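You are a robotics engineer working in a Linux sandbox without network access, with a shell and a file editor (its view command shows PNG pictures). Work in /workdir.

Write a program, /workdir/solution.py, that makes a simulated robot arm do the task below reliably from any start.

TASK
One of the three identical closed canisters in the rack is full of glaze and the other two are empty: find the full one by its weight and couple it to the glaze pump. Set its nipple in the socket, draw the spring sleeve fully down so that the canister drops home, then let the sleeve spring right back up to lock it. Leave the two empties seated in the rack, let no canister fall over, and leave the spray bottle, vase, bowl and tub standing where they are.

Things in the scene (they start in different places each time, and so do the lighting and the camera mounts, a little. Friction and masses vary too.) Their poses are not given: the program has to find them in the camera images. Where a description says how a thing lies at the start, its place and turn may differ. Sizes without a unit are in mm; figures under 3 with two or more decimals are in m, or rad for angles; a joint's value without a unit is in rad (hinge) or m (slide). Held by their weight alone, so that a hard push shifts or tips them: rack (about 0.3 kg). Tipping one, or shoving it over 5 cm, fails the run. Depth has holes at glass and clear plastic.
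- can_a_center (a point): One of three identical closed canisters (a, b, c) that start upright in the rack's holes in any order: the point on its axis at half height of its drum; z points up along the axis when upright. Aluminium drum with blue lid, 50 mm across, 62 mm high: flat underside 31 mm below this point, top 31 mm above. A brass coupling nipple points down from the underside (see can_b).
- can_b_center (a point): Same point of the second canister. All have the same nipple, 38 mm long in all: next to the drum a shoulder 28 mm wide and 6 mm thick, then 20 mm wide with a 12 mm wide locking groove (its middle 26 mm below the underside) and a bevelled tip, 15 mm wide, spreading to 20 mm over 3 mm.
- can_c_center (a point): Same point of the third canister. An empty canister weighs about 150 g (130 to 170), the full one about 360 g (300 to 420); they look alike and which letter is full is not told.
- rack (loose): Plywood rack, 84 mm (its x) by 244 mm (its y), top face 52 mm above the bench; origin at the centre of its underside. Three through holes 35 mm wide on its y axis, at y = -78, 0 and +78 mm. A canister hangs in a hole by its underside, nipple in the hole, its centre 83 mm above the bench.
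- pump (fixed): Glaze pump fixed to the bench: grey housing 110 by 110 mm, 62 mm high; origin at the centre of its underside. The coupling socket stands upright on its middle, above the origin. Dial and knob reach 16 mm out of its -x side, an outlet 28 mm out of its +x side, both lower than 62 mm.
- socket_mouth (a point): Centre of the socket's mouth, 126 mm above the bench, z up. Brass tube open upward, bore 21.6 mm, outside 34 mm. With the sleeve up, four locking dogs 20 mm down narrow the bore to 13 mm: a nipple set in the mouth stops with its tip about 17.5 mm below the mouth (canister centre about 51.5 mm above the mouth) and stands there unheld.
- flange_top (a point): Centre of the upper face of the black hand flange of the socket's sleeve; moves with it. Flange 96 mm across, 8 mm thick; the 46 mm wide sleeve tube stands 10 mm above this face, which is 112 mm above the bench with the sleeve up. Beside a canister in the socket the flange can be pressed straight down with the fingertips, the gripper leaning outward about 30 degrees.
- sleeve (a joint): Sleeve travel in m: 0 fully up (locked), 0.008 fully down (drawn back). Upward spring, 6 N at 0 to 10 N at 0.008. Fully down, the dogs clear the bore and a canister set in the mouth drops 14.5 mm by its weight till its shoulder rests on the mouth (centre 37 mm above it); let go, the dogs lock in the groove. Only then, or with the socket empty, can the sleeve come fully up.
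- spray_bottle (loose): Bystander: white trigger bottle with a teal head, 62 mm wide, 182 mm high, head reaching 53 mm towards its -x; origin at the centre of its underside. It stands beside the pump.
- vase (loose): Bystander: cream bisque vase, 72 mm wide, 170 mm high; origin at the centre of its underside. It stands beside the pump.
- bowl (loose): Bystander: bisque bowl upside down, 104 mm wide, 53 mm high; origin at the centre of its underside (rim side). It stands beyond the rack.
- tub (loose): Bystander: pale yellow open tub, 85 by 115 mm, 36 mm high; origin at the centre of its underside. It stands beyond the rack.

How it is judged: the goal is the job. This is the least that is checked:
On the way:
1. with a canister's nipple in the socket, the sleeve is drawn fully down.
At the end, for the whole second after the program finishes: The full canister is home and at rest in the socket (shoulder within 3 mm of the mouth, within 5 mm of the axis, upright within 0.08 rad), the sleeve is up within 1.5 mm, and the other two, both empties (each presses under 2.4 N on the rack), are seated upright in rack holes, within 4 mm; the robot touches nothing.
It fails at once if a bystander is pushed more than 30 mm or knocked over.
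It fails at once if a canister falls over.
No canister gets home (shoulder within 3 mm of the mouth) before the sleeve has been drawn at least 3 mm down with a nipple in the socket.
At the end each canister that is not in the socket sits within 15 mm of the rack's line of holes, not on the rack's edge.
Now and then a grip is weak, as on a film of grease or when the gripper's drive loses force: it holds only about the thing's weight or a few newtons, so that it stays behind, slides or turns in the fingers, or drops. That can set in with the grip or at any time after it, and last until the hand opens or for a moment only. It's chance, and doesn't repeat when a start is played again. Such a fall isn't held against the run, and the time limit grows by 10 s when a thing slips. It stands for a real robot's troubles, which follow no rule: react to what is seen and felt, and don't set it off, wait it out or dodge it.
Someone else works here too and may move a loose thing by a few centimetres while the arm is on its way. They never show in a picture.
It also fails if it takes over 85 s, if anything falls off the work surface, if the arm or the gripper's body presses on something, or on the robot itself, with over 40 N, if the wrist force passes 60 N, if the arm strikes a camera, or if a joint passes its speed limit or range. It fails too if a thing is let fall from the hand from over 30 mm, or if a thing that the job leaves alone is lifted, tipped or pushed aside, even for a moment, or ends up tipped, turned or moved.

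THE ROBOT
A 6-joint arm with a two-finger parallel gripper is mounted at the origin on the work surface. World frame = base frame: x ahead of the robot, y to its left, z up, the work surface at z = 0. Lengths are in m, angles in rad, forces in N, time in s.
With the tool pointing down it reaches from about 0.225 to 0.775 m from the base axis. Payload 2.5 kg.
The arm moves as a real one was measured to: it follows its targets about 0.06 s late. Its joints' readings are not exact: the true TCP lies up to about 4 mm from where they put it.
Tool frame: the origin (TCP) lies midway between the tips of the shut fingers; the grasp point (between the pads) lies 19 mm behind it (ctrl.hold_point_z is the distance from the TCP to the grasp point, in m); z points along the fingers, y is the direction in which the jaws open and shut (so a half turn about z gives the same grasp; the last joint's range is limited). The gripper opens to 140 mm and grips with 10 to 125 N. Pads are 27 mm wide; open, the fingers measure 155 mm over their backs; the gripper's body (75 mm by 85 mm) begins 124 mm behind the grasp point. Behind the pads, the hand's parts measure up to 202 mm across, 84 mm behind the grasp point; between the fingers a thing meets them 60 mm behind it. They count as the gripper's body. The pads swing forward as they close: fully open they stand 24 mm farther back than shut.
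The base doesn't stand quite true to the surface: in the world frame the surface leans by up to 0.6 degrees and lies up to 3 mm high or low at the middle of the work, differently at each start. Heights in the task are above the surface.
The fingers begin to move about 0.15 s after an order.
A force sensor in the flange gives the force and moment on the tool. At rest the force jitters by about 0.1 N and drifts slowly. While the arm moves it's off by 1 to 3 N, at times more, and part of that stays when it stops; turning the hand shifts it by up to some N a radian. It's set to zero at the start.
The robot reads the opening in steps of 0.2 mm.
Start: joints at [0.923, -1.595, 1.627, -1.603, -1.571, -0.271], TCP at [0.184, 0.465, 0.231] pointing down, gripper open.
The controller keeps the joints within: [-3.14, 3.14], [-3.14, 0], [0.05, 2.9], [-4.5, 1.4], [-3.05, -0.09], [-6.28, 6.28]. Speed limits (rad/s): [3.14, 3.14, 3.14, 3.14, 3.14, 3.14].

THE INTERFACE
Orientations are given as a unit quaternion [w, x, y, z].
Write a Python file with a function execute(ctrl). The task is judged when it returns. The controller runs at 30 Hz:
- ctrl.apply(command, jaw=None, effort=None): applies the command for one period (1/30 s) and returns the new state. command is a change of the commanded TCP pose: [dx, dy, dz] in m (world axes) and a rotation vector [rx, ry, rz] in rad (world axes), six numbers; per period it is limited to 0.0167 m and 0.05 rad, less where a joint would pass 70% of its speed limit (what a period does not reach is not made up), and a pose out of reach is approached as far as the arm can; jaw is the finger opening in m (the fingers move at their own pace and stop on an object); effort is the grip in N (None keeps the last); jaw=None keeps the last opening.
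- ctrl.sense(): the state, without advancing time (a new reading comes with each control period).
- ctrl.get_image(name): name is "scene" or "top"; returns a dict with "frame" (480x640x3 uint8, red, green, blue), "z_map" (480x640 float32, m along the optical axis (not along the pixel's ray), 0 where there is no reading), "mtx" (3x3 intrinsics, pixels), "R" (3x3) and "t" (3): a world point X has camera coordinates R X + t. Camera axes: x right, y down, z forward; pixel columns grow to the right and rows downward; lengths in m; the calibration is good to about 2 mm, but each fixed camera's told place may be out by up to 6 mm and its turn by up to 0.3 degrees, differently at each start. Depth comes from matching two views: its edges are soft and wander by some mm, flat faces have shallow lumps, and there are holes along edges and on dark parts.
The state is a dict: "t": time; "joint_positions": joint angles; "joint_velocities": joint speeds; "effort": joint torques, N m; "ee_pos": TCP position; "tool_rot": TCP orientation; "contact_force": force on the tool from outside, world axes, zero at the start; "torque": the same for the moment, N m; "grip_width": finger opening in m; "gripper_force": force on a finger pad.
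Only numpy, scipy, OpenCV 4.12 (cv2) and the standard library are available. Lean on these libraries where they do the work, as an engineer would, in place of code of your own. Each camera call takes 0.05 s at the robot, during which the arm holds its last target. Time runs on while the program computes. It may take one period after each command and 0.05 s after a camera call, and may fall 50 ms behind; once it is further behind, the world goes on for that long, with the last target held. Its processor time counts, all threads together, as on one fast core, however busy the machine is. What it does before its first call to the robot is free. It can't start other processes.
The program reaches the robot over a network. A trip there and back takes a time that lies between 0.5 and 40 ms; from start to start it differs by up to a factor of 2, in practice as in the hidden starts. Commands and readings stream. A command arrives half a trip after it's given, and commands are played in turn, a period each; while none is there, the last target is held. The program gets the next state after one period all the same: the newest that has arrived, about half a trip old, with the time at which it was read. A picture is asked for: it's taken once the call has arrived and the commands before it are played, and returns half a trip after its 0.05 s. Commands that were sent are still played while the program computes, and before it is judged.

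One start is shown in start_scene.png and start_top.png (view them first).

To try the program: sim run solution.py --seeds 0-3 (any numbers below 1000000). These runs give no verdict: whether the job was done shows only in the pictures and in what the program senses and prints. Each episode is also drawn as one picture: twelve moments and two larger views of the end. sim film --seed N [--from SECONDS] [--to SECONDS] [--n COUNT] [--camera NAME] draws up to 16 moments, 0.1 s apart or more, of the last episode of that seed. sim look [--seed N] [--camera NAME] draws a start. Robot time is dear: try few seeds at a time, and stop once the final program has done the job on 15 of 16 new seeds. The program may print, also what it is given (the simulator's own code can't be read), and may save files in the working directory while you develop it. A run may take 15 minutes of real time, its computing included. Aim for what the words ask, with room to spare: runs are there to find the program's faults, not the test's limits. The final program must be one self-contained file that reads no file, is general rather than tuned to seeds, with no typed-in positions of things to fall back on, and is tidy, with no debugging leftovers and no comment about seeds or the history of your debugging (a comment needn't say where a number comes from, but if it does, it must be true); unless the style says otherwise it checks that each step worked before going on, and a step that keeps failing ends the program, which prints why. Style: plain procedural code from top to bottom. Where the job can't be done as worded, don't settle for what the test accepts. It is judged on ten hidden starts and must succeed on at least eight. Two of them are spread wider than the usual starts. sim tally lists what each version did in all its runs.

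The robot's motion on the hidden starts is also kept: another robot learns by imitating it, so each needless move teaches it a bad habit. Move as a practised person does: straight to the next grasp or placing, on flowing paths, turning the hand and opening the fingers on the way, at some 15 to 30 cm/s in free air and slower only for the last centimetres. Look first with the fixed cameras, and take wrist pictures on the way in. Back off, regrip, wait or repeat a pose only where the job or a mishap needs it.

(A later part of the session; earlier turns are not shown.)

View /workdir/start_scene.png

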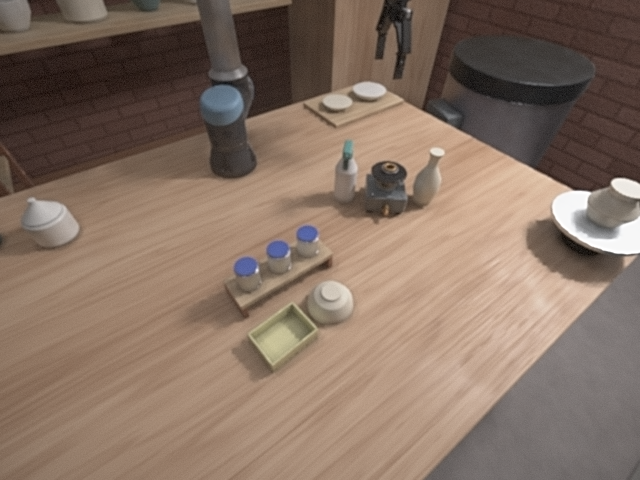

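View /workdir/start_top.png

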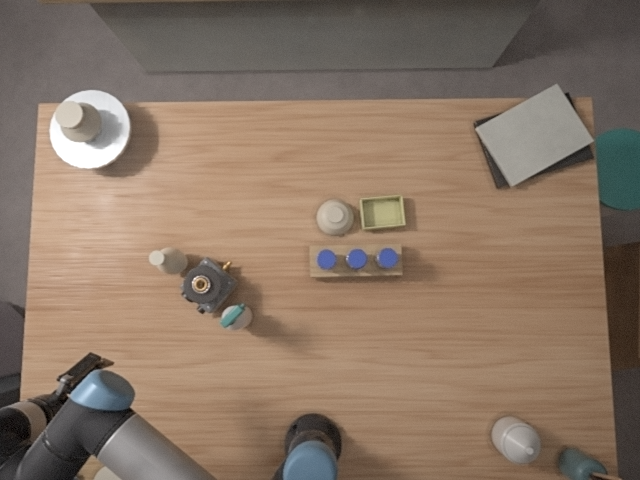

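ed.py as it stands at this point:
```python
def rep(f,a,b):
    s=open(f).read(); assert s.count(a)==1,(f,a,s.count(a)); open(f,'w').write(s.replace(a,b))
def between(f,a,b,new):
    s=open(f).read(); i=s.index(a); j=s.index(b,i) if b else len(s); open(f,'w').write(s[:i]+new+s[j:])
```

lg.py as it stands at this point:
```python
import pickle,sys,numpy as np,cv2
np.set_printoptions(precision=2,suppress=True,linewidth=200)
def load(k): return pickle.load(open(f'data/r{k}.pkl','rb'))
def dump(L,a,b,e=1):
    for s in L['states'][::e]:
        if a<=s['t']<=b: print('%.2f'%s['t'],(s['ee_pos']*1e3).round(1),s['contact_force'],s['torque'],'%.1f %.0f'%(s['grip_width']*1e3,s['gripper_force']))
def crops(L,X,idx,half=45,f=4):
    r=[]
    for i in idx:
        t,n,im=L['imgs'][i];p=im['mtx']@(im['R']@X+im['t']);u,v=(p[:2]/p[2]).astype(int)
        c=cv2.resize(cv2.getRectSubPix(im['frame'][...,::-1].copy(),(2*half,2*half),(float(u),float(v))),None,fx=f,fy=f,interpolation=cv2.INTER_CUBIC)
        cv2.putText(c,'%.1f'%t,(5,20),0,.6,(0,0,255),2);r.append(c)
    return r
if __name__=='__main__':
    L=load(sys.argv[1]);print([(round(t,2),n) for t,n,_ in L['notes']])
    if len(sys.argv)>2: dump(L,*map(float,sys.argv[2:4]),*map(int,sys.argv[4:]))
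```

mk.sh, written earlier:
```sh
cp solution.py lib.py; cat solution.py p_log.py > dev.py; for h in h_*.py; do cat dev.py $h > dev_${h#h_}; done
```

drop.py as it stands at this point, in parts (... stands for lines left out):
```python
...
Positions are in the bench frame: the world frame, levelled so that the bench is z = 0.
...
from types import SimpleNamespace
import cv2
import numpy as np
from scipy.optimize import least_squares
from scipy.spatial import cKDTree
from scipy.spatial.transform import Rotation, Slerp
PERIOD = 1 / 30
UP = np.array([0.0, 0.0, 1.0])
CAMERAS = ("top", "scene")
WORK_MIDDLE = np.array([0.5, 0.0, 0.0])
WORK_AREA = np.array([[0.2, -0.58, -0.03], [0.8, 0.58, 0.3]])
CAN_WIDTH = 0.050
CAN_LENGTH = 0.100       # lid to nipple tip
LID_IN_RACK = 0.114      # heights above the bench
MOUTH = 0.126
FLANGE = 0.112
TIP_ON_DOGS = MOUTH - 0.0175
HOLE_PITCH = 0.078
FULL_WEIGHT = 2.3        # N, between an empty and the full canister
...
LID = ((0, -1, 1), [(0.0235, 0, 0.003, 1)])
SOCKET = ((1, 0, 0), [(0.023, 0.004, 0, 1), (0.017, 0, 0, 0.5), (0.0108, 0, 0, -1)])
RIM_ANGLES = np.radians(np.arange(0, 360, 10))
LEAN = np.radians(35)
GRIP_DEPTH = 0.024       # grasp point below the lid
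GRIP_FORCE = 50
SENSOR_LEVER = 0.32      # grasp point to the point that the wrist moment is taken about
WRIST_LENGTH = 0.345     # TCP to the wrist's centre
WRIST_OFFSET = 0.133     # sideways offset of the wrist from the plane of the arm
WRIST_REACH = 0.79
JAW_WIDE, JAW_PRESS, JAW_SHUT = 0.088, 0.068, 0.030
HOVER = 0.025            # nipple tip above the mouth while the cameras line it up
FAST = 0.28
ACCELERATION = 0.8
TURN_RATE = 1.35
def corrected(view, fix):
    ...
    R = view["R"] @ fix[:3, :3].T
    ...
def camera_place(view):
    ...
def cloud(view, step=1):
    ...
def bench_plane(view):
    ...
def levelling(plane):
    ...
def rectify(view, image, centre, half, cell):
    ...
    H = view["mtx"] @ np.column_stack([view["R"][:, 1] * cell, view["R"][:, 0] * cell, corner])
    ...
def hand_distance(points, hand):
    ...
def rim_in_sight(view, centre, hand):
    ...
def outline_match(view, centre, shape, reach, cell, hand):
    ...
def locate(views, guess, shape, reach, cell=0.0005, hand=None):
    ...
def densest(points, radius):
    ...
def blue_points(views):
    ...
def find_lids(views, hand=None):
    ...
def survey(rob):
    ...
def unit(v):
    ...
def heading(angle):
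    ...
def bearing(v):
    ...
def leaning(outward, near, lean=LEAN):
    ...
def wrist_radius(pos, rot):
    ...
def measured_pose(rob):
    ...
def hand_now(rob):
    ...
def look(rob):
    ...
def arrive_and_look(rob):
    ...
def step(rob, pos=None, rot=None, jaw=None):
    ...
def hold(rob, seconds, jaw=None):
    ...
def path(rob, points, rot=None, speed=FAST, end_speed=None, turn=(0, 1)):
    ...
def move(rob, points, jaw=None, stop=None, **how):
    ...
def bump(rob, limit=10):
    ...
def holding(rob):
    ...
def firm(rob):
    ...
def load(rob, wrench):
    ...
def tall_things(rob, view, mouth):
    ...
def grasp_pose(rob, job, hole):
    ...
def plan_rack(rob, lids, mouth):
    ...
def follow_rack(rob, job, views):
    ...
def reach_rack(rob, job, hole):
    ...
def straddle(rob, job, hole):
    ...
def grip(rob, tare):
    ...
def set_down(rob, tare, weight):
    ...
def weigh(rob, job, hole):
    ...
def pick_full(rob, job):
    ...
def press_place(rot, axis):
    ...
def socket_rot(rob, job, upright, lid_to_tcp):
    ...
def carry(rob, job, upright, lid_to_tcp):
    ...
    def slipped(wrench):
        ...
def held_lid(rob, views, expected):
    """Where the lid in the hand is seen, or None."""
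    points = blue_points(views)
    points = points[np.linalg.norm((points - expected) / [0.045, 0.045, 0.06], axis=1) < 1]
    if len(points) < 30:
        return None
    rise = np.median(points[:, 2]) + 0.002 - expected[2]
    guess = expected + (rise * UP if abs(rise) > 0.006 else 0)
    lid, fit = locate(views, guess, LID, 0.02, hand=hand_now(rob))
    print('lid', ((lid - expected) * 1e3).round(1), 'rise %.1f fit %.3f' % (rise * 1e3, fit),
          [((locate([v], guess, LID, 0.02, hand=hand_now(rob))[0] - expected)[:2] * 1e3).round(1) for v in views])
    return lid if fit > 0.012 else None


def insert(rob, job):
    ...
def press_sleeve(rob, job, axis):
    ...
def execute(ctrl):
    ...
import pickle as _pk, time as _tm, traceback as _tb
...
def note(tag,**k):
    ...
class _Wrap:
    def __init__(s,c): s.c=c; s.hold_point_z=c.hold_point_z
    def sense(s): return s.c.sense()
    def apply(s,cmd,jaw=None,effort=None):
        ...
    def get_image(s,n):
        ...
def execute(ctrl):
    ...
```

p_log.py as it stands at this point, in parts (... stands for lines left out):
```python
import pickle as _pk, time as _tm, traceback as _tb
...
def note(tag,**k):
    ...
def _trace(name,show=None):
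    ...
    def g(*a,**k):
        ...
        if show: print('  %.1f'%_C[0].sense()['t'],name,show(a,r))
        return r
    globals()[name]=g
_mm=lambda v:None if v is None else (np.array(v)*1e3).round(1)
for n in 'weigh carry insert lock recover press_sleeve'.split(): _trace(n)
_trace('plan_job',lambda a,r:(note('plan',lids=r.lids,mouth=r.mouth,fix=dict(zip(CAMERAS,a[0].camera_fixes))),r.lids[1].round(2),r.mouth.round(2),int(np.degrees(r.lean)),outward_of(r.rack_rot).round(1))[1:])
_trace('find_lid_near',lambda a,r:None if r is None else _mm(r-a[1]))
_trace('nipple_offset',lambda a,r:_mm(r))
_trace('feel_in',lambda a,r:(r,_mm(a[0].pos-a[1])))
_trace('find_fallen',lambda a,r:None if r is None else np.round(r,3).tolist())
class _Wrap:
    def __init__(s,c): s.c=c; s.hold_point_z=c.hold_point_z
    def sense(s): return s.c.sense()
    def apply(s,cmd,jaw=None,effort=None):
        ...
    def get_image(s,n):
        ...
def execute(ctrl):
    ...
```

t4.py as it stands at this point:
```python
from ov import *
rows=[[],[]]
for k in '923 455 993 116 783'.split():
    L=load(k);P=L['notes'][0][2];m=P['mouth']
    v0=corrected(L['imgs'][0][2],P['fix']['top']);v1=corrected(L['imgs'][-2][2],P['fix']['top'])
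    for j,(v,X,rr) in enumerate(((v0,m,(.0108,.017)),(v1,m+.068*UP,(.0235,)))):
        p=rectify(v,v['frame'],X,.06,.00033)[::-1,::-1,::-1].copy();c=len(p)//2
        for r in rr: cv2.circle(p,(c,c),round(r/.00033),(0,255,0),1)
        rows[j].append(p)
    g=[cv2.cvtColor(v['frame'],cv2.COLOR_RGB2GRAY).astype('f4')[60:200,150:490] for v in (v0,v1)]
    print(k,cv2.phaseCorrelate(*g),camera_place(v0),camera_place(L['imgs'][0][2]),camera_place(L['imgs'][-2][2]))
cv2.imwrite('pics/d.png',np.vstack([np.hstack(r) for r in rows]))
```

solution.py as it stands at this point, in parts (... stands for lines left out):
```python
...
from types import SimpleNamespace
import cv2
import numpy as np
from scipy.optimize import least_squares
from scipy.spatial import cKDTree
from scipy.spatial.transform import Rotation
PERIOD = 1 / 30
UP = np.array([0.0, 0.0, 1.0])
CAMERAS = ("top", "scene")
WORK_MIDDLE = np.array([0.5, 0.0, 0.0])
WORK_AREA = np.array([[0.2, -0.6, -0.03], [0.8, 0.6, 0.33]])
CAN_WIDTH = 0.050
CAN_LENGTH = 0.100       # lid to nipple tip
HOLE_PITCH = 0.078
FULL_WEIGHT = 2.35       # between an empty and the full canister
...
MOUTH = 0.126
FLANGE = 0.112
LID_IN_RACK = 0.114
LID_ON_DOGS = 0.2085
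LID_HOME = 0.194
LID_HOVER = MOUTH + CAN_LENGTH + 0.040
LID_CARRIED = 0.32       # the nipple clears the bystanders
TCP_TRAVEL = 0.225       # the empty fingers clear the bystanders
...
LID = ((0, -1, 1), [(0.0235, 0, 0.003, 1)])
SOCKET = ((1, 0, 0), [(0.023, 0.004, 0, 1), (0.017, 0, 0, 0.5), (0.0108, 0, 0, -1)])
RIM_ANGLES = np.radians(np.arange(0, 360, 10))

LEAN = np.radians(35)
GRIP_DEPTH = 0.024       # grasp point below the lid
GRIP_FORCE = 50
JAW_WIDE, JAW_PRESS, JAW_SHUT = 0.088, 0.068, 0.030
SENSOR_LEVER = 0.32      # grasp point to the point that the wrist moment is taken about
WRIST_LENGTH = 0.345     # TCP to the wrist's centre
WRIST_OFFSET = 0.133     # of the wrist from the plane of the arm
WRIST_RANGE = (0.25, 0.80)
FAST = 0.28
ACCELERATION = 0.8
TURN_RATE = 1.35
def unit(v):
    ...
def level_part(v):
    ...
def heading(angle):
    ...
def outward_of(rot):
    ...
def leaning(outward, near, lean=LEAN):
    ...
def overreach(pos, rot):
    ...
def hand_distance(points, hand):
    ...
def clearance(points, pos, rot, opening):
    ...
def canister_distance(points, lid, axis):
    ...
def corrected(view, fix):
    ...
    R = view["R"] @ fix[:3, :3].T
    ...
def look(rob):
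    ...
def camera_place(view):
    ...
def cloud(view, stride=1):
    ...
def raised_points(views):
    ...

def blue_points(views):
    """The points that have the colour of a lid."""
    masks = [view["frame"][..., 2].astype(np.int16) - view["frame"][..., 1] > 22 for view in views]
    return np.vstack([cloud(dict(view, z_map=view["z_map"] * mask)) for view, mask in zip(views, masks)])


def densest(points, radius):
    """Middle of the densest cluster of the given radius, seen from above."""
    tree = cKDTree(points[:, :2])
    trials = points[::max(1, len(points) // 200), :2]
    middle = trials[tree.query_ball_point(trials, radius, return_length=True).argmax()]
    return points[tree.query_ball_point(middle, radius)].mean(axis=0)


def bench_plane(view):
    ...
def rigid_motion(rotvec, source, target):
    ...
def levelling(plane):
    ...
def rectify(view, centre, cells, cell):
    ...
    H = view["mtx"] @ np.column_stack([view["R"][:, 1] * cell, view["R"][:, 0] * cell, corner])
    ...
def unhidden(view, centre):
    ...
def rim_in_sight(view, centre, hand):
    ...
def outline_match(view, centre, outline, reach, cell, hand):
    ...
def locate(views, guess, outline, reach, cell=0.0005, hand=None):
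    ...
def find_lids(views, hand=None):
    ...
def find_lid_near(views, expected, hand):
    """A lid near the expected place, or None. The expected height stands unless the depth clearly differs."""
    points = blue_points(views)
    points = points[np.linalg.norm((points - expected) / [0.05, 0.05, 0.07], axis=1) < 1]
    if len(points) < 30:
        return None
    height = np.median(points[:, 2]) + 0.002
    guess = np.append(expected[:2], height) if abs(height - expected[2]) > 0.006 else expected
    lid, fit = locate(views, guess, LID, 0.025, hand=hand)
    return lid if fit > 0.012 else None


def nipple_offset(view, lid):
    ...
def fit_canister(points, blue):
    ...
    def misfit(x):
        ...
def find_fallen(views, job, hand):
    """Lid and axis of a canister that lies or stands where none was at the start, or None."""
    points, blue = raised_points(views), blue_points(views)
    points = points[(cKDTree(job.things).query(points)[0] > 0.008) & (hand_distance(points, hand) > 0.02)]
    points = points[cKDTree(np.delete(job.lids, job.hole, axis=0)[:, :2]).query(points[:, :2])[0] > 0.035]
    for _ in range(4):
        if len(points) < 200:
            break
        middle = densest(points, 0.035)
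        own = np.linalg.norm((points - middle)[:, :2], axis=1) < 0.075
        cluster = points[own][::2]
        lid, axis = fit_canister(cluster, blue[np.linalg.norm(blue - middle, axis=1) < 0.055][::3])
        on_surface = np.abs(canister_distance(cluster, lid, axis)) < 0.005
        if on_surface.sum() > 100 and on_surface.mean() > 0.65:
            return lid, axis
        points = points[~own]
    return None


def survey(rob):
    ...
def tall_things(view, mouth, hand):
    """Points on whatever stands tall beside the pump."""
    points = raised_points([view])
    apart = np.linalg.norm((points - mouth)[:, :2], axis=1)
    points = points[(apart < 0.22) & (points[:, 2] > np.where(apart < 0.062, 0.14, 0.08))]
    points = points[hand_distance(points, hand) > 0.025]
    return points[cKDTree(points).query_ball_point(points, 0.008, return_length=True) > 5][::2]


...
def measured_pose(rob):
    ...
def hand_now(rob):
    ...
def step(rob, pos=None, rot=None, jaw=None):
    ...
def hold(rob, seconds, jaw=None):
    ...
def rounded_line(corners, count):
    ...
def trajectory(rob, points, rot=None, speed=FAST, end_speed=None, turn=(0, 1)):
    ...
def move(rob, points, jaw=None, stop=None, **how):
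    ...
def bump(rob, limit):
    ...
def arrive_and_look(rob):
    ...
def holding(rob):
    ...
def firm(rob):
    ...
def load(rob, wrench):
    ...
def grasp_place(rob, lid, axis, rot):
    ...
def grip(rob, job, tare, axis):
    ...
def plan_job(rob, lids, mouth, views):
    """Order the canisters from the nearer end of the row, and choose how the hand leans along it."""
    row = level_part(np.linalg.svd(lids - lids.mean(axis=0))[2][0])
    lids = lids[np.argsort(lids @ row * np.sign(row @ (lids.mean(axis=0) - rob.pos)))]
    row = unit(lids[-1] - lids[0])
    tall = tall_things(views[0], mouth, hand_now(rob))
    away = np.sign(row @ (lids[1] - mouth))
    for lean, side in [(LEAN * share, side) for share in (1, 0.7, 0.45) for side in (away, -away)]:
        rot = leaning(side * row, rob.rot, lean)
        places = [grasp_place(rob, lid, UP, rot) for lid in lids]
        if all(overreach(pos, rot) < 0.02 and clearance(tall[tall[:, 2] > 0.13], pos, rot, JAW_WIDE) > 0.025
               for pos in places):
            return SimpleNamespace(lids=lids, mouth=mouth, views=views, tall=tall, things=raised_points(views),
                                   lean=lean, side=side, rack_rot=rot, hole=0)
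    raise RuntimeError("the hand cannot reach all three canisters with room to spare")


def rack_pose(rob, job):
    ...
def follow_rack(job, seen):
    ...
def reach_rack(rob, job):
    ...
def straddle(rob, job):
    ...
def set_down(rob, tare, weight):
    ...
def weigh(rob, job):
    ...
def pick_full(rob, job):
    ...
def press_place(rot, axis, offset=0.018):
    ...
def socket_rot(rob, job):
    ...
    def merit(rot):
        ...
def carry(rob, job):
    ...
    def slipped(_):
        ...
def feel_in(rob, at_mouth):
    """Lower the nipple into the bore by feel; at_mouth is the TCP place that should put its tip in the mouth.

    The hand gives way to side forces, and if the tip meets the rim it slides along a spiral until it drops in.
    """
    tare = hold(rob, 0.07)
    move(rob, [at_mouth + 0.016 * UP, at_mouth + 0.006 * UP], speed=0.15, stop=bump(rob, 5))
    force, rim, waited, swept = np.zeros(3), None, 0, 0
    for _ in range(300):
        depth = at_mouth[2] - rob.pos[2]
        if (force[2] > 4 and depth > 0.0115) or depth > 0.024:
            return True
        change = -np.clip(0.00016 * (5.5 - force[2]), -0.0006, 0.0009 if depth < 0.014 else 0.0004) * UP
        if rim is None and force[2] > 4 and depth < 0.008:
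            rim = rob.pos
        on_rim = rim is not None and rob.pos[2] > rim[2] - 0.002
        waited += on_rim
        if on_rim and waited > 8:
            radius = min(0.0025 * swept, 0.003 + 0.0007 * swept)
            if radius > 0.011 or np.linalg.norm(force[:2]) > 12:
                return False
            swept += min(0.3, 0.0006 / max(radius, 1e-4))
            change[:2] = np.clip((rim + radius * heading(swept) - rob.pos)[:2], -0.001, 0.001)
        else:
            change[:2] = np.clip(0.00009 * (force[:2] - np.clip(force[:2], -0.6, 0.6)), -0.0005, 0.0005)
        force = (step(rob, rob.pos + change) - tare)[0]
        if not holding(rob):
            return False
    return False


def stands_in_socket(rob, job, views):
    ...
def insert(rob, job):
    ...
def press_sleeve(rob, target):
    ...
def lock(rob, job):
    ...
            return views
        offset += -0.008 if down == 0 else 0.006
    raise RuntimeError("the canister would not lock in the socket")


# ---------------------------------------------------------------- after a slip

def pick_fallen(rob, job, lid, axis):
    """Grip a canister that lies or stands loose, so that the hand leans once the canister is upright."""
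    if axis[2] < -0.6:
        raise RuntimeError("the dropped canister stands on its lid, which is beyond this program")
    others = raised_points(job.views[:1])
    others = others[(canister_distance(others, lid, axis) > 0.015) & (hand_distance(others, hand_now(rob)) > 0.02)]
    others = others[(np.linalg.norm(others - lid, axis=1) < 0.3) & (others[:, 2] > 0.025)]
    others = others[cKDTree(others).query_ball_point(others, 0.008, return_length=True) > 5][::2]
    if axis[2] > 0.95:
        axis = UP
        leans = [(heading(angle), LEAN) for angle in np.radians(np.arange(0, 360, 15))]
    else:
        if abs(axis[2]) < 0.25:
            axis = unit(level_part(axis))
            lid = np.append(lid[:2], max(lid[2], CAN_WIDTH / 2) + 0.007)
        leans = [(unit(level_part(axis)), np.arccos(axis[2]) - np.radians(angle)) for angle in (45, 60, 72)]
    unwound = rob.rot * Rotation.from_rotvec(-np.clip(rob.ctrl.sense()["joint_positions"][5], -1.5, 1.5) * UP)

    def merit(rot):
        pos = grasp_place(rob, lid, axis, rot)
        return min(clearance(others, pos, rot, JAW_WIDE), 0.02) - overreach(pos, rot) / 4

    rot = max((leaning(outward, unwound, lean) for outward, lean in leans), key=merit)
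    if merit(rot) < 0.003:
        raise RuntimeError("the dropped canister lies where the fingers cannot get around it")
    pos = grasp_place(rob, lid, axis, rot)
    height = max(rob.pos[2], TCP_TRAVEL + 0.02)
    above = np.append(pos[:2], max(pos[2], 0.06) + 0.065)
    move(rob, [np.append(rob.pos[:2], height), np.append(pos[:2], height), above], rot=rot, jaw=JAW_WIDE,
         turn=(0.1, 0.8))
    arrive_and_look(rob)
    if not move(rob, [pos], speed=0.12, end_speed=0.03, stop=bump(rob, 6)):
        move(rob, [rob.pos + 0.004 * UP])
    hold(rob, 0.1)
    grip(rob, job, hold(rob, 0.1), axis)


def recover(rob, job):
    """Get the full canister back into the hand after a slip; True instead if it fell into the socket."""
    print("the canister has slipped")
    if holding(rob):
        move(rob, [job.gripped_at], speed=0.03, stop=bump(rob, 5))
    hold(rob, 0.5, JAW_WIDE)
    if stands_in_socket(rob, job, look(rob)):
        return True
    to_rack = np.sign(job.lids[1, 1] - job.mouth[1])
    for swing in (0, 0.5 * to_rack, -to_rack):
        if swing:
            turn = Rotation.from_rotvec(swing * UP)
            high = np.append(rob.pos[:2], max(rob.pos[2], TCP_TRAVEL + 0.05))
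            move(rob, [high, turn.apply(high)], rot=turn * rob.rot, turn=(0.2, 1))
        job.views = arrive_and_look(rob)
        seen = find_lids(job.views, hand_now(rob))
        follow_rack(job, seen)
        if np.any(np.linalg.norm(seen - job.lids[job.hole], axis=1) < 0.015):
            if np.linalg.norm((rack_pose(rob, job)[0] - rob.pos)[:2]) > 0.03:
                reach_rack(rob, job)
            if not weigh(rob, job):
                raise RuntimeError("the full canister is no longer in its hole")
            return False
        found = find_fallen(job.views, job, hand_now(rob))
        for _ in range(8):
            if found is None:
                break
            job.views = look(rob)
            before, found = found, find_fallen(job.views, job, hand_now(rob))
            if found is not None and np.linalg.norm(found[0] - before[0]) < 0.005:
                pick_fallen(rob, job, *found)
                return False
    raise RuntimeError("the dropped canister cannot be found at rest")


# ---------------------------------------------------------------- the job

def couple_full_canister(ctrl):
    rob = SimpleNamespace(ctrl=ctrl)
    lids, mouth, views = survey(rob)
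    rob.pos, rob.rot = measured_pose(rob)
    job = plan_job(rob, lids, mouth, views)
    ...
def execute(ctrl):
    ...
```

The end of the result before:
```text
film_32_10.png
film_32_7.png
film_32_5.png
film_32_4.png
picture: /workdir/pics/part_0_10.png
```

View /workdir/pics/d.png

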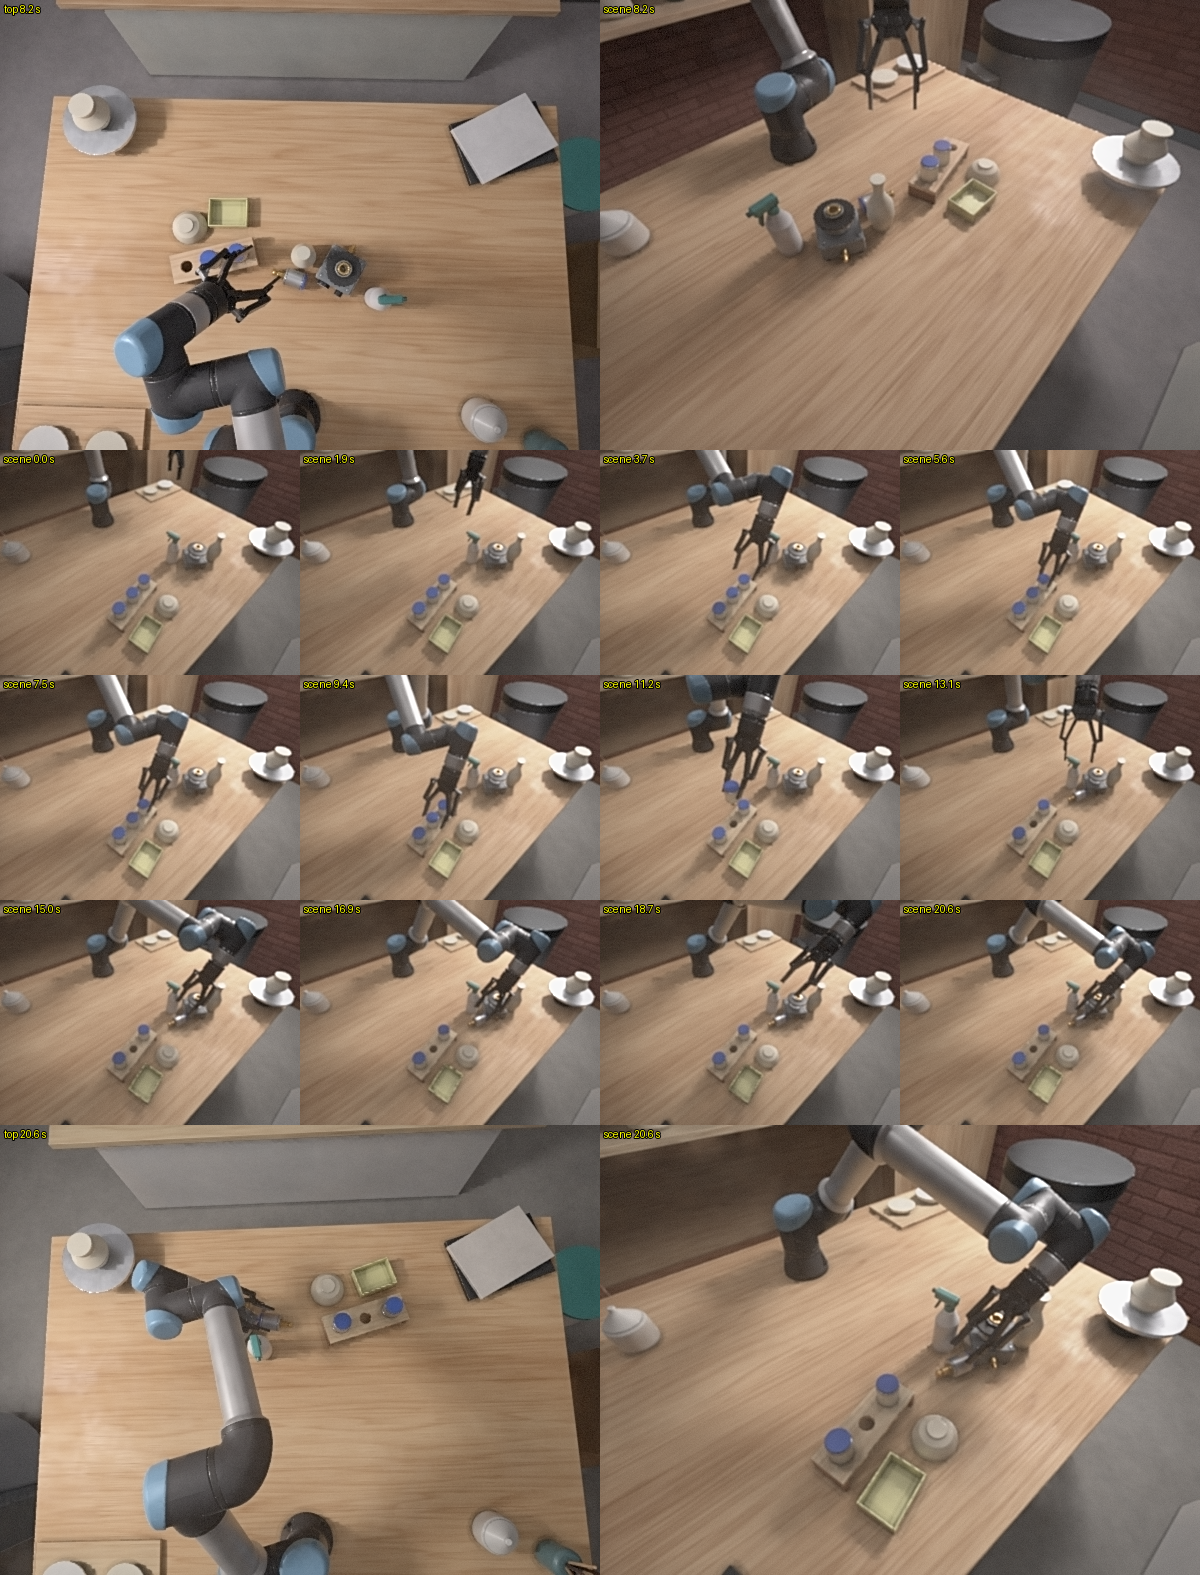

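```bash
cd /workdir; python3 - <<'E'
from ed import *
f='solution.py'
between(f,'def pick_fallen','def recover','''def obstacles(rob, job, lid, axis):
    """Points on everything but the dropped canister, as seen from above now and at the start."""
    now = raised_points(job.views[:1])
    points = np.vstack([now[hand_distance(now, hand_now(rob)) > 0.02], raised_points(job.first_views[:1])])
    points = points[(canister_distance(points, lid, axis) > 0.012) & (points[:, 2] > 0.025)]
    return without_strays(points)[::3]


def best_grasp(rob, others, lid, axis, leans):
    """Of the leans, each (outward, angle from upright), the one with most room: (room, TCP place, orientation)."""
    unwound = rob.rot * Rotation.from_rotvec(-np.clip(rob.ctrl.sense()["joint_positions"][5], -1.5, 1.5) * UP)
    others = others[np.linalg.norm(others - lid, axis=1) < 0.3]
    grasps = []
    for outward, lean in leans:
        rot = leaning(outward, unwound, lean)
        pos = grasp_place(rob, lid, axis, rot)
        grasps.append((min(clearance(others, pos, rot, JAW_FALLEN), 0.02) - overreach(pos, rot) / 4, pos, rot))
    return max(grasps, key=lambda grasp: grasp[0])


def come_down_at(rob, pos, rot, jaw):
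    """Travel over everything to a place on the bench and come down there, stopping short at a touch."""
    height = max(rob.pos[2], TCP_TRAVEL + 0.02)
    above = np.append(pos[:2], max(pos[2], 0.06) + 0.065)
    move(rob, [np.append(rob.pos[:2], height), np.append(pos[:2], height), above], rot=rot, jaw=jaw, turn=(0.1, 0.8))
    arrive_and_look(rob)
    if not move(rob, [pos], speed=0.12, end_speed=0.03, stop=bump(rob, 6)):
        move(rob, [rob.pos + 0.003 * UP])
    hold(rob, 0.1)


def pick_fallen(rob, job, lid, axis):
    """Grip a dropped canister from its lid's side, so that it can be held upright (True).

    Where there is no room for that, take it from the other side and lay it down on open bench (False).
    """
    if axis[2] < -0.6:
        raise RuntimeError("the dropped canister stands on its lid, which is beyond this program")
    others = obstacles(rob, job, lid, axis)
    if axis[2] > 0.95:
        axis = UP
        leans, other_leans = [(heading(angle), LEAN) for angle in np.radians(np.arange(0, 360, 15))], []
    else:
        if abs(axis[2]) < 0.25:
            axis = unit(level_part(axis))
            lid = np.append(lid[:2], max(lid[2], CAN_WIDTH / 2) + 0.007)
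        leans, other_leans = [[(unit(level_part(axis)), np.arccos(axis[2]) - angle) for angle in np.radians(angles)]
                              for angles in ((45, 60, 72), (85, 105, 120, 135))]
    room, pos, rot = best_grasp(rob, others, lid, axis, leans)
    direct = room > 0.008 or not other_leans
    if not direct:
        room, pos, rot = best_grasp(rob, others, lid, axis, other_leans)
    if room < 0.004:
        raise RuntimeError("the dropped canister lies where the fingers cannot get around it")
    come_down_at(rob, pos, rot, JAW_FALLEN)
    grip(rob, job, hold(rob, 0.1), axis)
    if direct:
        return True

    along = unit(level_part(axis))
    flat = Rotation.align_vectors([along], [axis])[0] * rot
    spots = np.array([(x, y, 0.029) for x in np.arange(0.3, 0.66, 0.04) for y in np.arange(-0.4, 0.41, 0.04)])
    free = cKDTree(others[:, :2]).query([(spots + way * along)[:, :2] for way in (-0.08, 0, 0.08)])[0].min(axis=0)
    strain = np.array([max(overreach(spot, flat), overreach(spot, leaning(along, flat))) for spot in spots])
    spot = spots[np.argmax(np.minimum(free, 0.11) - strain - 0.05 * np.linalg.norm(spots - lid, axis=1))]
    if holding(rob):
        come_down_at(rob, grasp_place(rob, spot, along, flat), flat, None)
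    hold(rob, 0.4, JAW_FALLEN)
    move(rob, [rob.pos + 0.15 * UP])
    return False


def find_resting(rob, job):
    """Lid and axis of the dropped canister once it has stopped rolling; None if it is not in sight."""
    found = find_fallen(job.views, job, hand_now(rob))
    for _ in range(12):
        if found is None:
            break
        job.views = look(rob)
        before, found = found, find_fallen(job.views, job, hand_now(rob))
        if found is not None and np.linalg.norm(found[0] - before[0]) < 0.005:
            return found
    return None


def regain(rob, job):
    """Look for the full canister, swinging the arm out of the way if need be; True once it is in the hand."""
    to_rack = np.sign(job.lids[1, 1] - job.mouth[1])
    for swing in (0, 0.5 * to_rack, -to_rack):
        if swing:
            turn = Rotation.from_rotvec(swing * UP)
            high = np.append(rob.pos[:2], max(rob.pos[2], TCP_TRAVEL + 0.05))
            move(rob, [high, turn.apply(high)], rot=turn * rob.rot, turn=(0.2, 1))
        job.views = arrive_and_look(rob)
        seen = find_lids(job.views, hand_now(rob))
        follow_rack(job, seen)
        if np.any(np.linalg.norm(seen - job.lids[job.hole], axis=1) < 0.015):
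            if np.linalg.norm((rack_pose(rob, job)[0] - rob.pos)[:2]) > 0.03:
                reach_rack(rob, job)
            return weigh(rob, job)
        found = find_resting(rob, job)
        if found is not None:
            return pick_fallen(rob, job, *found)
    raise RuntimeError("the dropped canister cannot be found")


''')
between(f,'def recover','# ---------------------------------------------------------------- the job','''def recover(rob, job):
    """Get the full canister back into the hand after a slip; True instead if it fell into the socket."""
    print("the canister has slipped")
    if holding(rob):
        move(rob, [job.gripped_at], speed=0.03, stop=bump(rob, 5))
    hold(rob, 0.5, JAW_FALLEN)
    if stands_in_socket(rob, job, look(rob)):
        return True
    if not any(regain(rob, job) for _ in range(3)):
        raise RuntimeError("the full canister could not be picked up again")
    return False


''')
rep(f,'JAW_WIDE, JAW_PRESS, JAW_SHUT = 0.088, 0.068, 0.030','JAW_WIDE, JAW_FALLEN, JAW_PRESS, JAW_SHUT = 0.088, 0.076, 0.068, 0.030')
rep(f,'''    points = points[hand_distance(points, hand) > 0.025]
    return points[cKDTree(points).query_ball_point(points, 0.008, return_length=True) > 5][::2]
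''','''    return without_strays(points[hand_distance(points, hand) > 0.025])[::2]
''')
rep(f,'def densest(','''def without_strays(points):
    return points[cKDTree(points).query_ball_point(points, 0.008, return_length=True) > 5]


def densest(''')
rep(f,'''views=views, tall=tall, things=raised_points(views),
                                   lean=lean,''','''tall=tall, first_views=views, views=views,
                                   lean=lean,''')
rep(f,'''    points = points[(cKDTree(job.things).query(points)[0] > 0.008) & (hand_distance(points, hand) > 0.02)]
''','''    new = cKDTree(raised_points(job.first_views)).query(points)[0] > 0.008
    points = points[new & (hand_distance(points, hand) > 0.02)]
''')
rep(f,'''    height = np.median(points[:, 2]) + 0.002
    guess = np.append(expected[:2], height) if abs(height - expected[2]) > 0.006 else expected
''','''    rise = np.median(points[:, 2]) + 0.002 - expected[2]
    guess = expected + (rise if abs(rise) > 0.006 else rise / 2) * UP
''')
rep(f,'"""A lid near the expected place, or None. The expected height stands unless the depth clearly differs."""','"""A lid near the expected place, or None. The expected height has half a say unless the depth clearly differs."""')
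rep(f,'''        if (force[2] > 4 and depth > 0.0115) or depth > 0.024:
''','''        sideways = np.linalg.norm(force[:2])
        if depth > 0.024 or (force[2] > 4 and depth > (0.009 if sideways < 2 else 0.013)):
''')
rep(f,'force[2] > 4 and depth < 0.008','force[2] > 4 and depth <= 0.009')
rep(f,'or np.linalg.norm(force[:2]) > 12:','or sideways > 12:')
rep('p_log.py',"_trace('nipple_offset'","_trace('set_down',lambda a,r:(r,a[0].ctrl.sense()['gripper_force']))\n_trace('best_grasp',lambda a,r:(round(r[0],3),r[2].apply(UP).round(2)))\n_trace('nipple_offset'")
E
sh mk.sh; sim run dev_drop.py --seeds 7,10,12,13 | grep -v drawn
```

```text
seed 7: ran (20.31 s, 0.67 s of it while the program computed)
  peaks (forces smoothed over 0.04 s; joint_speed as a share of its limit): {'wrist_N': 18.56, 'joint_speed': 0.55}
  printed:
      0.2 plan_job (array([0.43, 0.24, 0.11]), array([ 0.42, -0.12,  0.13]), 35, array([-0.3,  1. ,  0. ]))
    canister 1 weighs 3.60 N
    the canister has slipped
      6.2 find_lid_near None
    the rack has been moved
      6.5 find_fallen [[0.282, -0.107, 0.028], [-0.524, -0.844, 0.115]]
      6.8 find_fallen [[0.283, -0.107, 0.028], [-0.495, -0.864, 0.095]]
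      6.8 best_grasp (np.float64(0.008), array([ 0.15,  0.27, -0.95]))
      13.4 find_lid_near [-3.5 -9.5  1.9]
      13.5 nipple_offset [-1.5  3.2 -0. ]
      15.2 feel_in (True, array([ -0.4,  -0.5, -19.3]))
      15.3 find_lid_near [ 0.5 -0.5  0.1]
      18.9 find_lid_near [ 0.  -0.5  0.4]
    the sleeve went down 8.1 mm and came back 8.0 mm
    the full canister is locked in the socket and the empties are in the rack
    LOG 116 t=18.9
seed 10: ran (34.93 s, 1.23 s of it while the program computed)
  peaks (forces smoothed over 0.04 s; joint_speed as a share of its limit): {'wrist_N': 36.75, 'joint_speed': 0.39}
  printed:
      0.2 plan_job (array([ 0.63, -0.19,  0.11]), array([0.64, 0.2 , 0.13]), 35, array([-0.3,  1. ,  0. ]))
    canister 1 weighs 1.54 N
      5.8 set_down (np.True_, 50.40175789982868)
    canister 2 weighs 3.49 N
    the canister has slipped
      10.4 find_lid_near None
      10.7 find_fallen [[0.641, 0.126, 0.024], [0.163, 0.987, 0.017]]
      11.0 find_fallen [[0.641, 0.126, 0.025], [0.15, 0.988, 0.042]]
      11.1 best_grasp (np.float64(0.0), array([-0.11, -0.7 , -0.71]))
      11.1 best_grasp (np.float64(0.011), array([ 0.11,  0.7 , -0.71]))
      20.9 find_fallen [[0.376, 0.121, 0.022], [0.144, 0.987, -0.076]]
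      21.2 find_fallen [[0.378, 0.121, 0.022], [0.181, 0.981, -0.072]]
      21.3 best_grasp (np.float64(0.02), array([-0.13, -0.7 , -0.71]))
      28.6 find_lid_near [ 5.   1.5 -2.1]
      28.6 nipple_offset [-3.8 -0.1 -0. ]
      30.0 feel_in (True, array([  1.6,  -0.4, -13.7]))
      30.1 find_lid_near [2.  1.  0.8]
      33.5 find_lid_near [ 1.  -1.   1.1]
    the sleeve went down 8.0 mm and came back 8.7 mm
    the full canister is locked in the socket and the empties are in the rack
    LOG 816 t=33.5
seed 12: ran (24.29 s, 1.01 s of it while the program computed)
  peaks (forces smoothed over 0.04 s; joint_speed as a share of its limit): {'wrist_N': 19.88, 'joint_speed': 0.7}
  printed:
      0.2 plan_job (array([0.41, 0.37, 0.11]), array([ 0.49, -0.21,  0.13]), 35, array([0.3, 1. , 0. ]))
    canister 1 weighs 3.82 N
    the canister has slipped
      6.2 find_lid_near None
      6.5 find_fallen [[0.309, 0.152, 0.02], [-0.992, 0.122, -0.037]]
      6.9 find_fallen [[0.305, 0.14, 0.021], [-0.992, 0.123, -0.023]]
      7.2 find_fallen [[0.308, 0.142, 0.022], [-0.99, 0.139, 0.002]]
      7.3 best_grasp (np.float64(0.02), array([ 0.31, -0.04, -0.95]))
      15.6 find_lid_near [ 6.  -1.5 -0.9]
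      15.6 nipple_offset [-0.7  4.9 -0. ]
      18.2 feel_in (True, array([ -3.2,  -4.2, -17.3]))
      18.3 find_lid_near [-3.5 -4.5 -0.2]
      22.9 find_lid_near [-0.5 -1.  -0. ]
    the sleeve went down 8.1 mm and came back 8.7 mm
    the full canister is locked in the socket and the empties are in the rack
    LOG 029 t=22.9
seed 13: ran (8.46 s, 0.57 s of it while the program computed)
  peaks (forces smoothed over 0.04 s; joint_speed as a share of its limit): {'wrist_N': 7.92, 'joint_speed': 0.6}
  printed:
      0.2 plan_job (array([0.51, 0.28, 0.11]), array([ 0.41, -0.18,  0.13]), 35, array([0.4, 0.9, 0. ]))
    canister 1 weighs 4.23 N
    the canister has slipped
      6.4 find_lid_near None
      6.8 find_fallen [[0.503, -0.061, 0.024], [-0.035, -0.999, 0.031]]
      7.1 find_fallen [[0.506, -0.061, 0.023], [-0.008, -1.0, 0.016]]
      7.2 best_grasp (np.float64(0.0), array([ 0.01,  0.71, -0.71]))
      7.2 best_grasp (np.float64(0.0), array([ 0.  ,  0.09, -1.  ]))
    stopped: the dropped canister lies where the fingers cannot get around it
    LOG 522 t=7.2
4 run
```

```bash
cd /workdir; python3 - <<'E'
from lg import *
L=load('816');S=L['states'];F=np.array([s['contact_force'] for s in S]);i=np.linalg.norm(F,axis=1).argmax();t=S[i]['t'];dump(L,t-.3,t+.4)
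E
cat > h_weak.py <<'E'

_firm=firm; _st={}
def firm(rob):
    n=[t for _,t,_ in _LOG['notes'] if t in('carry','insert','recover')]
    if n==['carry']:
        _st.setdefault('p',rob.pos)
        if rob.pos[2]>_st['p'][2]+.015: return False
    return _firm(rob)
_rp=rack_pose
def rack_pose(rob,job):
    p,r=_rp(rob,job)
    if any(t=='recover' for _,t,_ in _LOG['notes']): p=p+.028*UP
    return p,r
E
cat > h_stay.py <<'E'

_step=step; _st={}
def step(rob,pos=None,rot=None,jaw=None):
    n=[t for _,t,_ in _LOG['notes'] if t in('carry','insert','recover')]
    if n==['carry']:
        _st['k']=_st.get('k',0)+1
        if _st['k']==3: jaw=.056
    return _step(rob,pos,rot,jaw)
_h=holding
def holding(rob): return _h(rob) and rob.ctrl.sense()['grip_width']<.052
E
sh mk.sh; sim run dev_weak.py --seeds 14 | grep -v drawn;  sim run dev_stay.py --seeds 15 | grep -v drawn
```

```text
18.78 [378.4 109.2  26.7] [-0.44  0.76 -3.12] [-2.09  0.27  0.03] 48.2 50
18.82 [378.4 109.2  25.8] [ 0.04  0.94 -2.92] [-2.09  0.27  0.04] 48.2 50
18.85 [378.4 109.2  24.8] [ 0.03  0.97 -3.11] [-2.1   0.27  0.02] 48.2 50
18.88 [378.4 109.2  23.8] [ 0.05  1.41 -2.87] [-2.09  0.29  0.03] 48.2 50
18.92 [378.4 109.2  22.8] [-0.44  0.68 -2.69] [-2.1   0.28  0.02] 48.2 50
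18.95 [378.4 109.2  21.8] [-0.1   0.62 -2.52] [-2.08  0.3   0.03] 48.2 50
18.98 [378.4 109.2  20.8] [ 0.05  0.54 -2.83] [-2.1   0.28  0.02] 48.2 50
19.02 [378.4 109.2  19.8] [ 0.07  0.69 -2.88] [-2.1   0.29  0.03] 48.2 50
19.05 [378.6 109.4  19.2] [-6.94 -3.81 31.98] [4.59 0.84 1.42] 48.2 52
19.08 [379.2 109.6  19. ] [-9.42 -5.08 45.65] [7.52 1.04 1.98] 48.2 53
19.12 [379.4 109.6  19.2] [-5.58 -1.45 31.62] [5.3  0.55 1.21] 48.2 52
19.15 [379.2 109.6  19.6] [1.82 2.67 3.98] [-0.08 -0.38 -0.3 ] 48.2 50
19.18 [378.7 109.3  20. ] [-0.46  0.46 -3.25] [-2.13  0.33  0.08] 48.2 50
19.22 [378.5 109.2  20.3] [-0.28  0.71 -2.74] [-2.04  0.28  0.07] 48.2 50
19.25 [378.5 109.2  20.5] [-0.05  0.76 -2.69] [-2.05  0.29  0.04] 48.2 50
19.28 [378.4 109.2  20.5] [-0.23  0.87 -2.85] [-2.07  0.29  0.03] 48.2 50
19.32 [378.4 109.2  20.5] [-0.05  0.83 -2.95] [-2.1   0.3   0.05] 48.2 50
19.35 [378.4 109.2  20.5] [-0.21  0.86 -3.02] [-2.09  0.31  0.03] 48.2 50
19.38 [378.4 109.2  20.5] [ 0.14  0.79 -2.96] [-2.1   0.29  0.05] 48.2 50
19.42 [378.4 109.2  20.5] [ 0.16  0.73 -2.81] [-2.08  0.27  0.01] 48.2 50
19.45 [378.4 109.3  20.5] [-0.7   0.62 -2.21] [-1.98  0.33  0.12] 50.5 10
19.48 [378.4 109.3  20.6] [0.05 0.66 0.62] [-1.36  0.18  0.02] 58.1 0
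seed 14: ran (20.03 s, 0.2 s of it while the program computed)
  peaks (forces smoothed over 0.04 s; joint_speed as a share of its limit): {'wrist_N': 23.43, 'joint_speed': 0.52}
  printed:
      0.2 plan_job (array([0.45, 0.29, 0.11]), array([ 0.46, -0.12,  0.13]), 35, array([-0.2,  1. ,  0. ]))
    canister 1 weighs 1.62 N
      4.3 set_down (np.True_, 50.3811772177869)
    canister 2 weighs 3.78 N
    the canister has slipped
      7.5 find_lid_near None
    canister 2 weighs 3.70 N
      12.9 find_lid_near [  3.    8.  -30.6]
    the canister has slid down in the fingers
      13.4 find_lid_near [0.  1.  0.3]
      13.4 nipple_offset [ 0.2 -0.2 -0. ]
      15.0 feel_in (True, array([  0. ,   0. , -17.2]))
      15.1 find_lid_near [-0.5  0.   0.3]
      18.7 find_lid_near [ 0.5 -0.5 -0.1]
    the sleeve went down 8.4 mm and came back 8.0 mm
    the full canister is locked in the socket and the empties are in the rack
    LOG 136 t=18.7
1 run
seed 15: ran (24.65 s, 0.23 s of it while the program computed)
  peaks (forces smoothed over 0.04 s; joint_speed as a share of its limit): {'wrist_N': 18.42, 'joint_speed': 0.52}
  printed:
      0.2 plan_job (array([ 0.53, -0.3 ,  0.11]), array([0.52, 0.35, 0.13]), 35, array([-0.1, -1. ,  0. ]))
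    canister 1 weighs 1.65 N
      6.0 set_down (np.True_, 50.51468526944518)
    canister 2 weighs 1.44 N
      8.7 set_down (np.True_, 50.38705186534571)
    canister 3 weighs 3.84 N
    the canister has slipped
      11.9 find_lid_near None
    canister 3 weighs 3.95 N
      18.2 find_lid_near [-5.5  4.5  0.6]
      18.2 nipple_offset [ 0.7 -5.3 -0. ]
      19.6 feel_in (True, array([  0. ,   0. , -16.9]))
      19.8 find_lid_near [-0.5  0.5  0.8]
      23.3 find_lid_near [ 0.   1.  -0.3]
    the sleeve went down 8.2 mm and came back 8.6 mm
    the full canister is locked in the socket and the empties are in the rack
    LOG 599 t=23.3
1 run
```

```bash
cd /workdir; python3 - <<'E'
from ed import *
f='solution.py'
rep(f,'speed=0.12, end_speed=0.03, stop=bump(rob, 6)','speed=0.12, end_speed=0.012, stop=bump(rob, 6)')
rep(f,'''        move(rob, [job.gripped_at], speed=0.03, stop=bump(rob, 5))
''','''        if np.linalg.norm(rob.pos - job.gripped_at) > 0.05:
            return False
        move(rob, [job.gripped_at], speed=0.015, stop=bump(rob, 5))
''')
E
awk 'length>120{print FILENAME": "FNR}' solution.py; sh mk.sh; sim run solution.py --seeds 100-107
cat > ends.py <<'E'
import cv2,glob,os,sys,numpy as np
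ims=[]
for s in range(int(sys.argv[1]),int(sys.argv[2])+1):
    im=cv2.imread(max(glob.glob(f'pics/film_*_{s}.png'),key=os.path.getmtime))[675:]
    im=np.hstack([im[130:340,110:500],im[90:400,680:1130][50:260] if 0 else cv2.resize(im[70:400,650:1170],(331,210))]);im=cv2.resize(im,None,fx=1.3,fy=1.3);cv2.putText(im,str(s),(5,20),0,.7,(0,0,255),2);ims.append(im)
cv2.imwrite('pics/d.png',np.vstack([np.hstack(ims[i:i+2]) for i in range(0,len(ims),2)]))
E
python3 ends.py 100 107
```

View /workdir/pics/d.png

```text
seed 100: ran (18.41 s, 0.12 s of it while the program computed)
  peaks (forces smoothed over 0.04 s; joint_speed as a share of its limit): {'wrist_N': 18.04, 'joint_speed': 0.52}
  printed:
    canister 1 weighs 1.51 N
    canister 2 weighs 3.80 N
    the sleeve went down 8.5 mm and came back 7.7 mm
    the full canister is locked in the socket and the empties are in the rack
seed 101: ran (16.67 s, 0.05 s of it while the program computed)
  peaks (forces smoothed over 0.04 s; joint_speed as a share of its limit): {'wrist_N': 22.72, 'joint_speed': 0.52}
  printed:
    canister 1 weighs 1.47 N
    canister 2 weighs 3.62 N
    the sleeve went down 8.4 mm and came back 7.9 mm
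    the full canister is locked in the socket and the empties are in the rack
seed 102: ran (17.92 s, 0.13 s of it while the program computed)
  peaks (forces smoothed over 0.04 s; joint_speed as a share of its limit): {'wrist_N': 20.18, 'joint_speed': 0.51}
  printed:
    canister 1 weighs 1.57 N
    canister 2 weighs 3.69 N
    the sleeve went down 8.4 mm and came back 8.7 mm
    the full canister is locked in the socket and the empties are in the rack
seed 103: ran (15.01 s, 0.07 s of it while the program computed)
  peaks (forces smoothed over 0.04 s; joint_speed as a share of its limit): {'wrist_N': 16.8, 'joint_speed': 0.52}
  printed:
    canister 1 weighs 3.18 N
    the sleeve went down 8.1 mm and came back 8.0 mm
    the full canister is locked in the socket and the empties are in the rack
seed 104: ran (15.37 s, 0.12 s of it while the program computed)
  peaks (forces smoothed over 0.04 s; joint_speed as a share of its limit): {'wrist_N': 18.06, 'joint_speed': 0.52}
  printed:
    canister 1 weighs 3.39 N
    the sleeve went down 8.4 mm and came back 8.5 mm
    the full canister is locked in the socket and the empties are in the rack
seed 105: ran (15.32 s, 0.06 s of it while the program computed)
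  peaks (forces smoothed over 0.04 s; joint_speed as a share of its limit): {'wrist_N': 17.38, 'joint_speed': 0.51}
  printed:
    canister 1 weighs 3.58 N
    the sleeve went down 8.4 mm and came back 8.4 mm
    the full canister is locked in the socket and the empties are in the rack
seed 106: ran (16.5 s, 0.11 s of it while the program computed)
  peaks (forces smoothed over 0.04 s; joint_speed as a share of its limit): {'wrist_N': 22.11, 'joint_speed': 0.52}
  printed:
    canister 1 weighs 1.80 N
    canister 2 weighs 3.61 N
    the sleeve went down 8.5 mm and came back 8.6 mm
    the full canister is locked in the socket and the empties are in the rack
seed 107: ran (14.74 s, 0.06 s of it while the program computed)
  peaks (forces smoothed over 0.04 s; joint_speed as a share of its limit): {'wrist_N': 18.61, 'joint_speed': 0.51}
  printed:
    canister 1 weighs 3.39 N
    the sleeve went down 8.1 mm and came back 8.5 mm
    the full canister is locked in the socket and the empties are in the rack
seed 100 drawn, picture: /workdir/pics/film_46_100.png
seed 101 drawn, picture: /workdir/pics/film_46_101.png
seed 102 drawn, picture: /workdir/pics/film_46_102.png
seed 103 drawn, picture: /workdir/pics/film_46_103.png
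seed 104 drawn, picture: /workdir/pics/film_46_104.png
seed 105 drawn, picture: /workdir/pics/film_46_105.png
seed 106 drawn, picture: /workdir/pics/film_46_106.png
seed 107 drawn, picture: /workdir/pics/film_46_107.png
8 run
```

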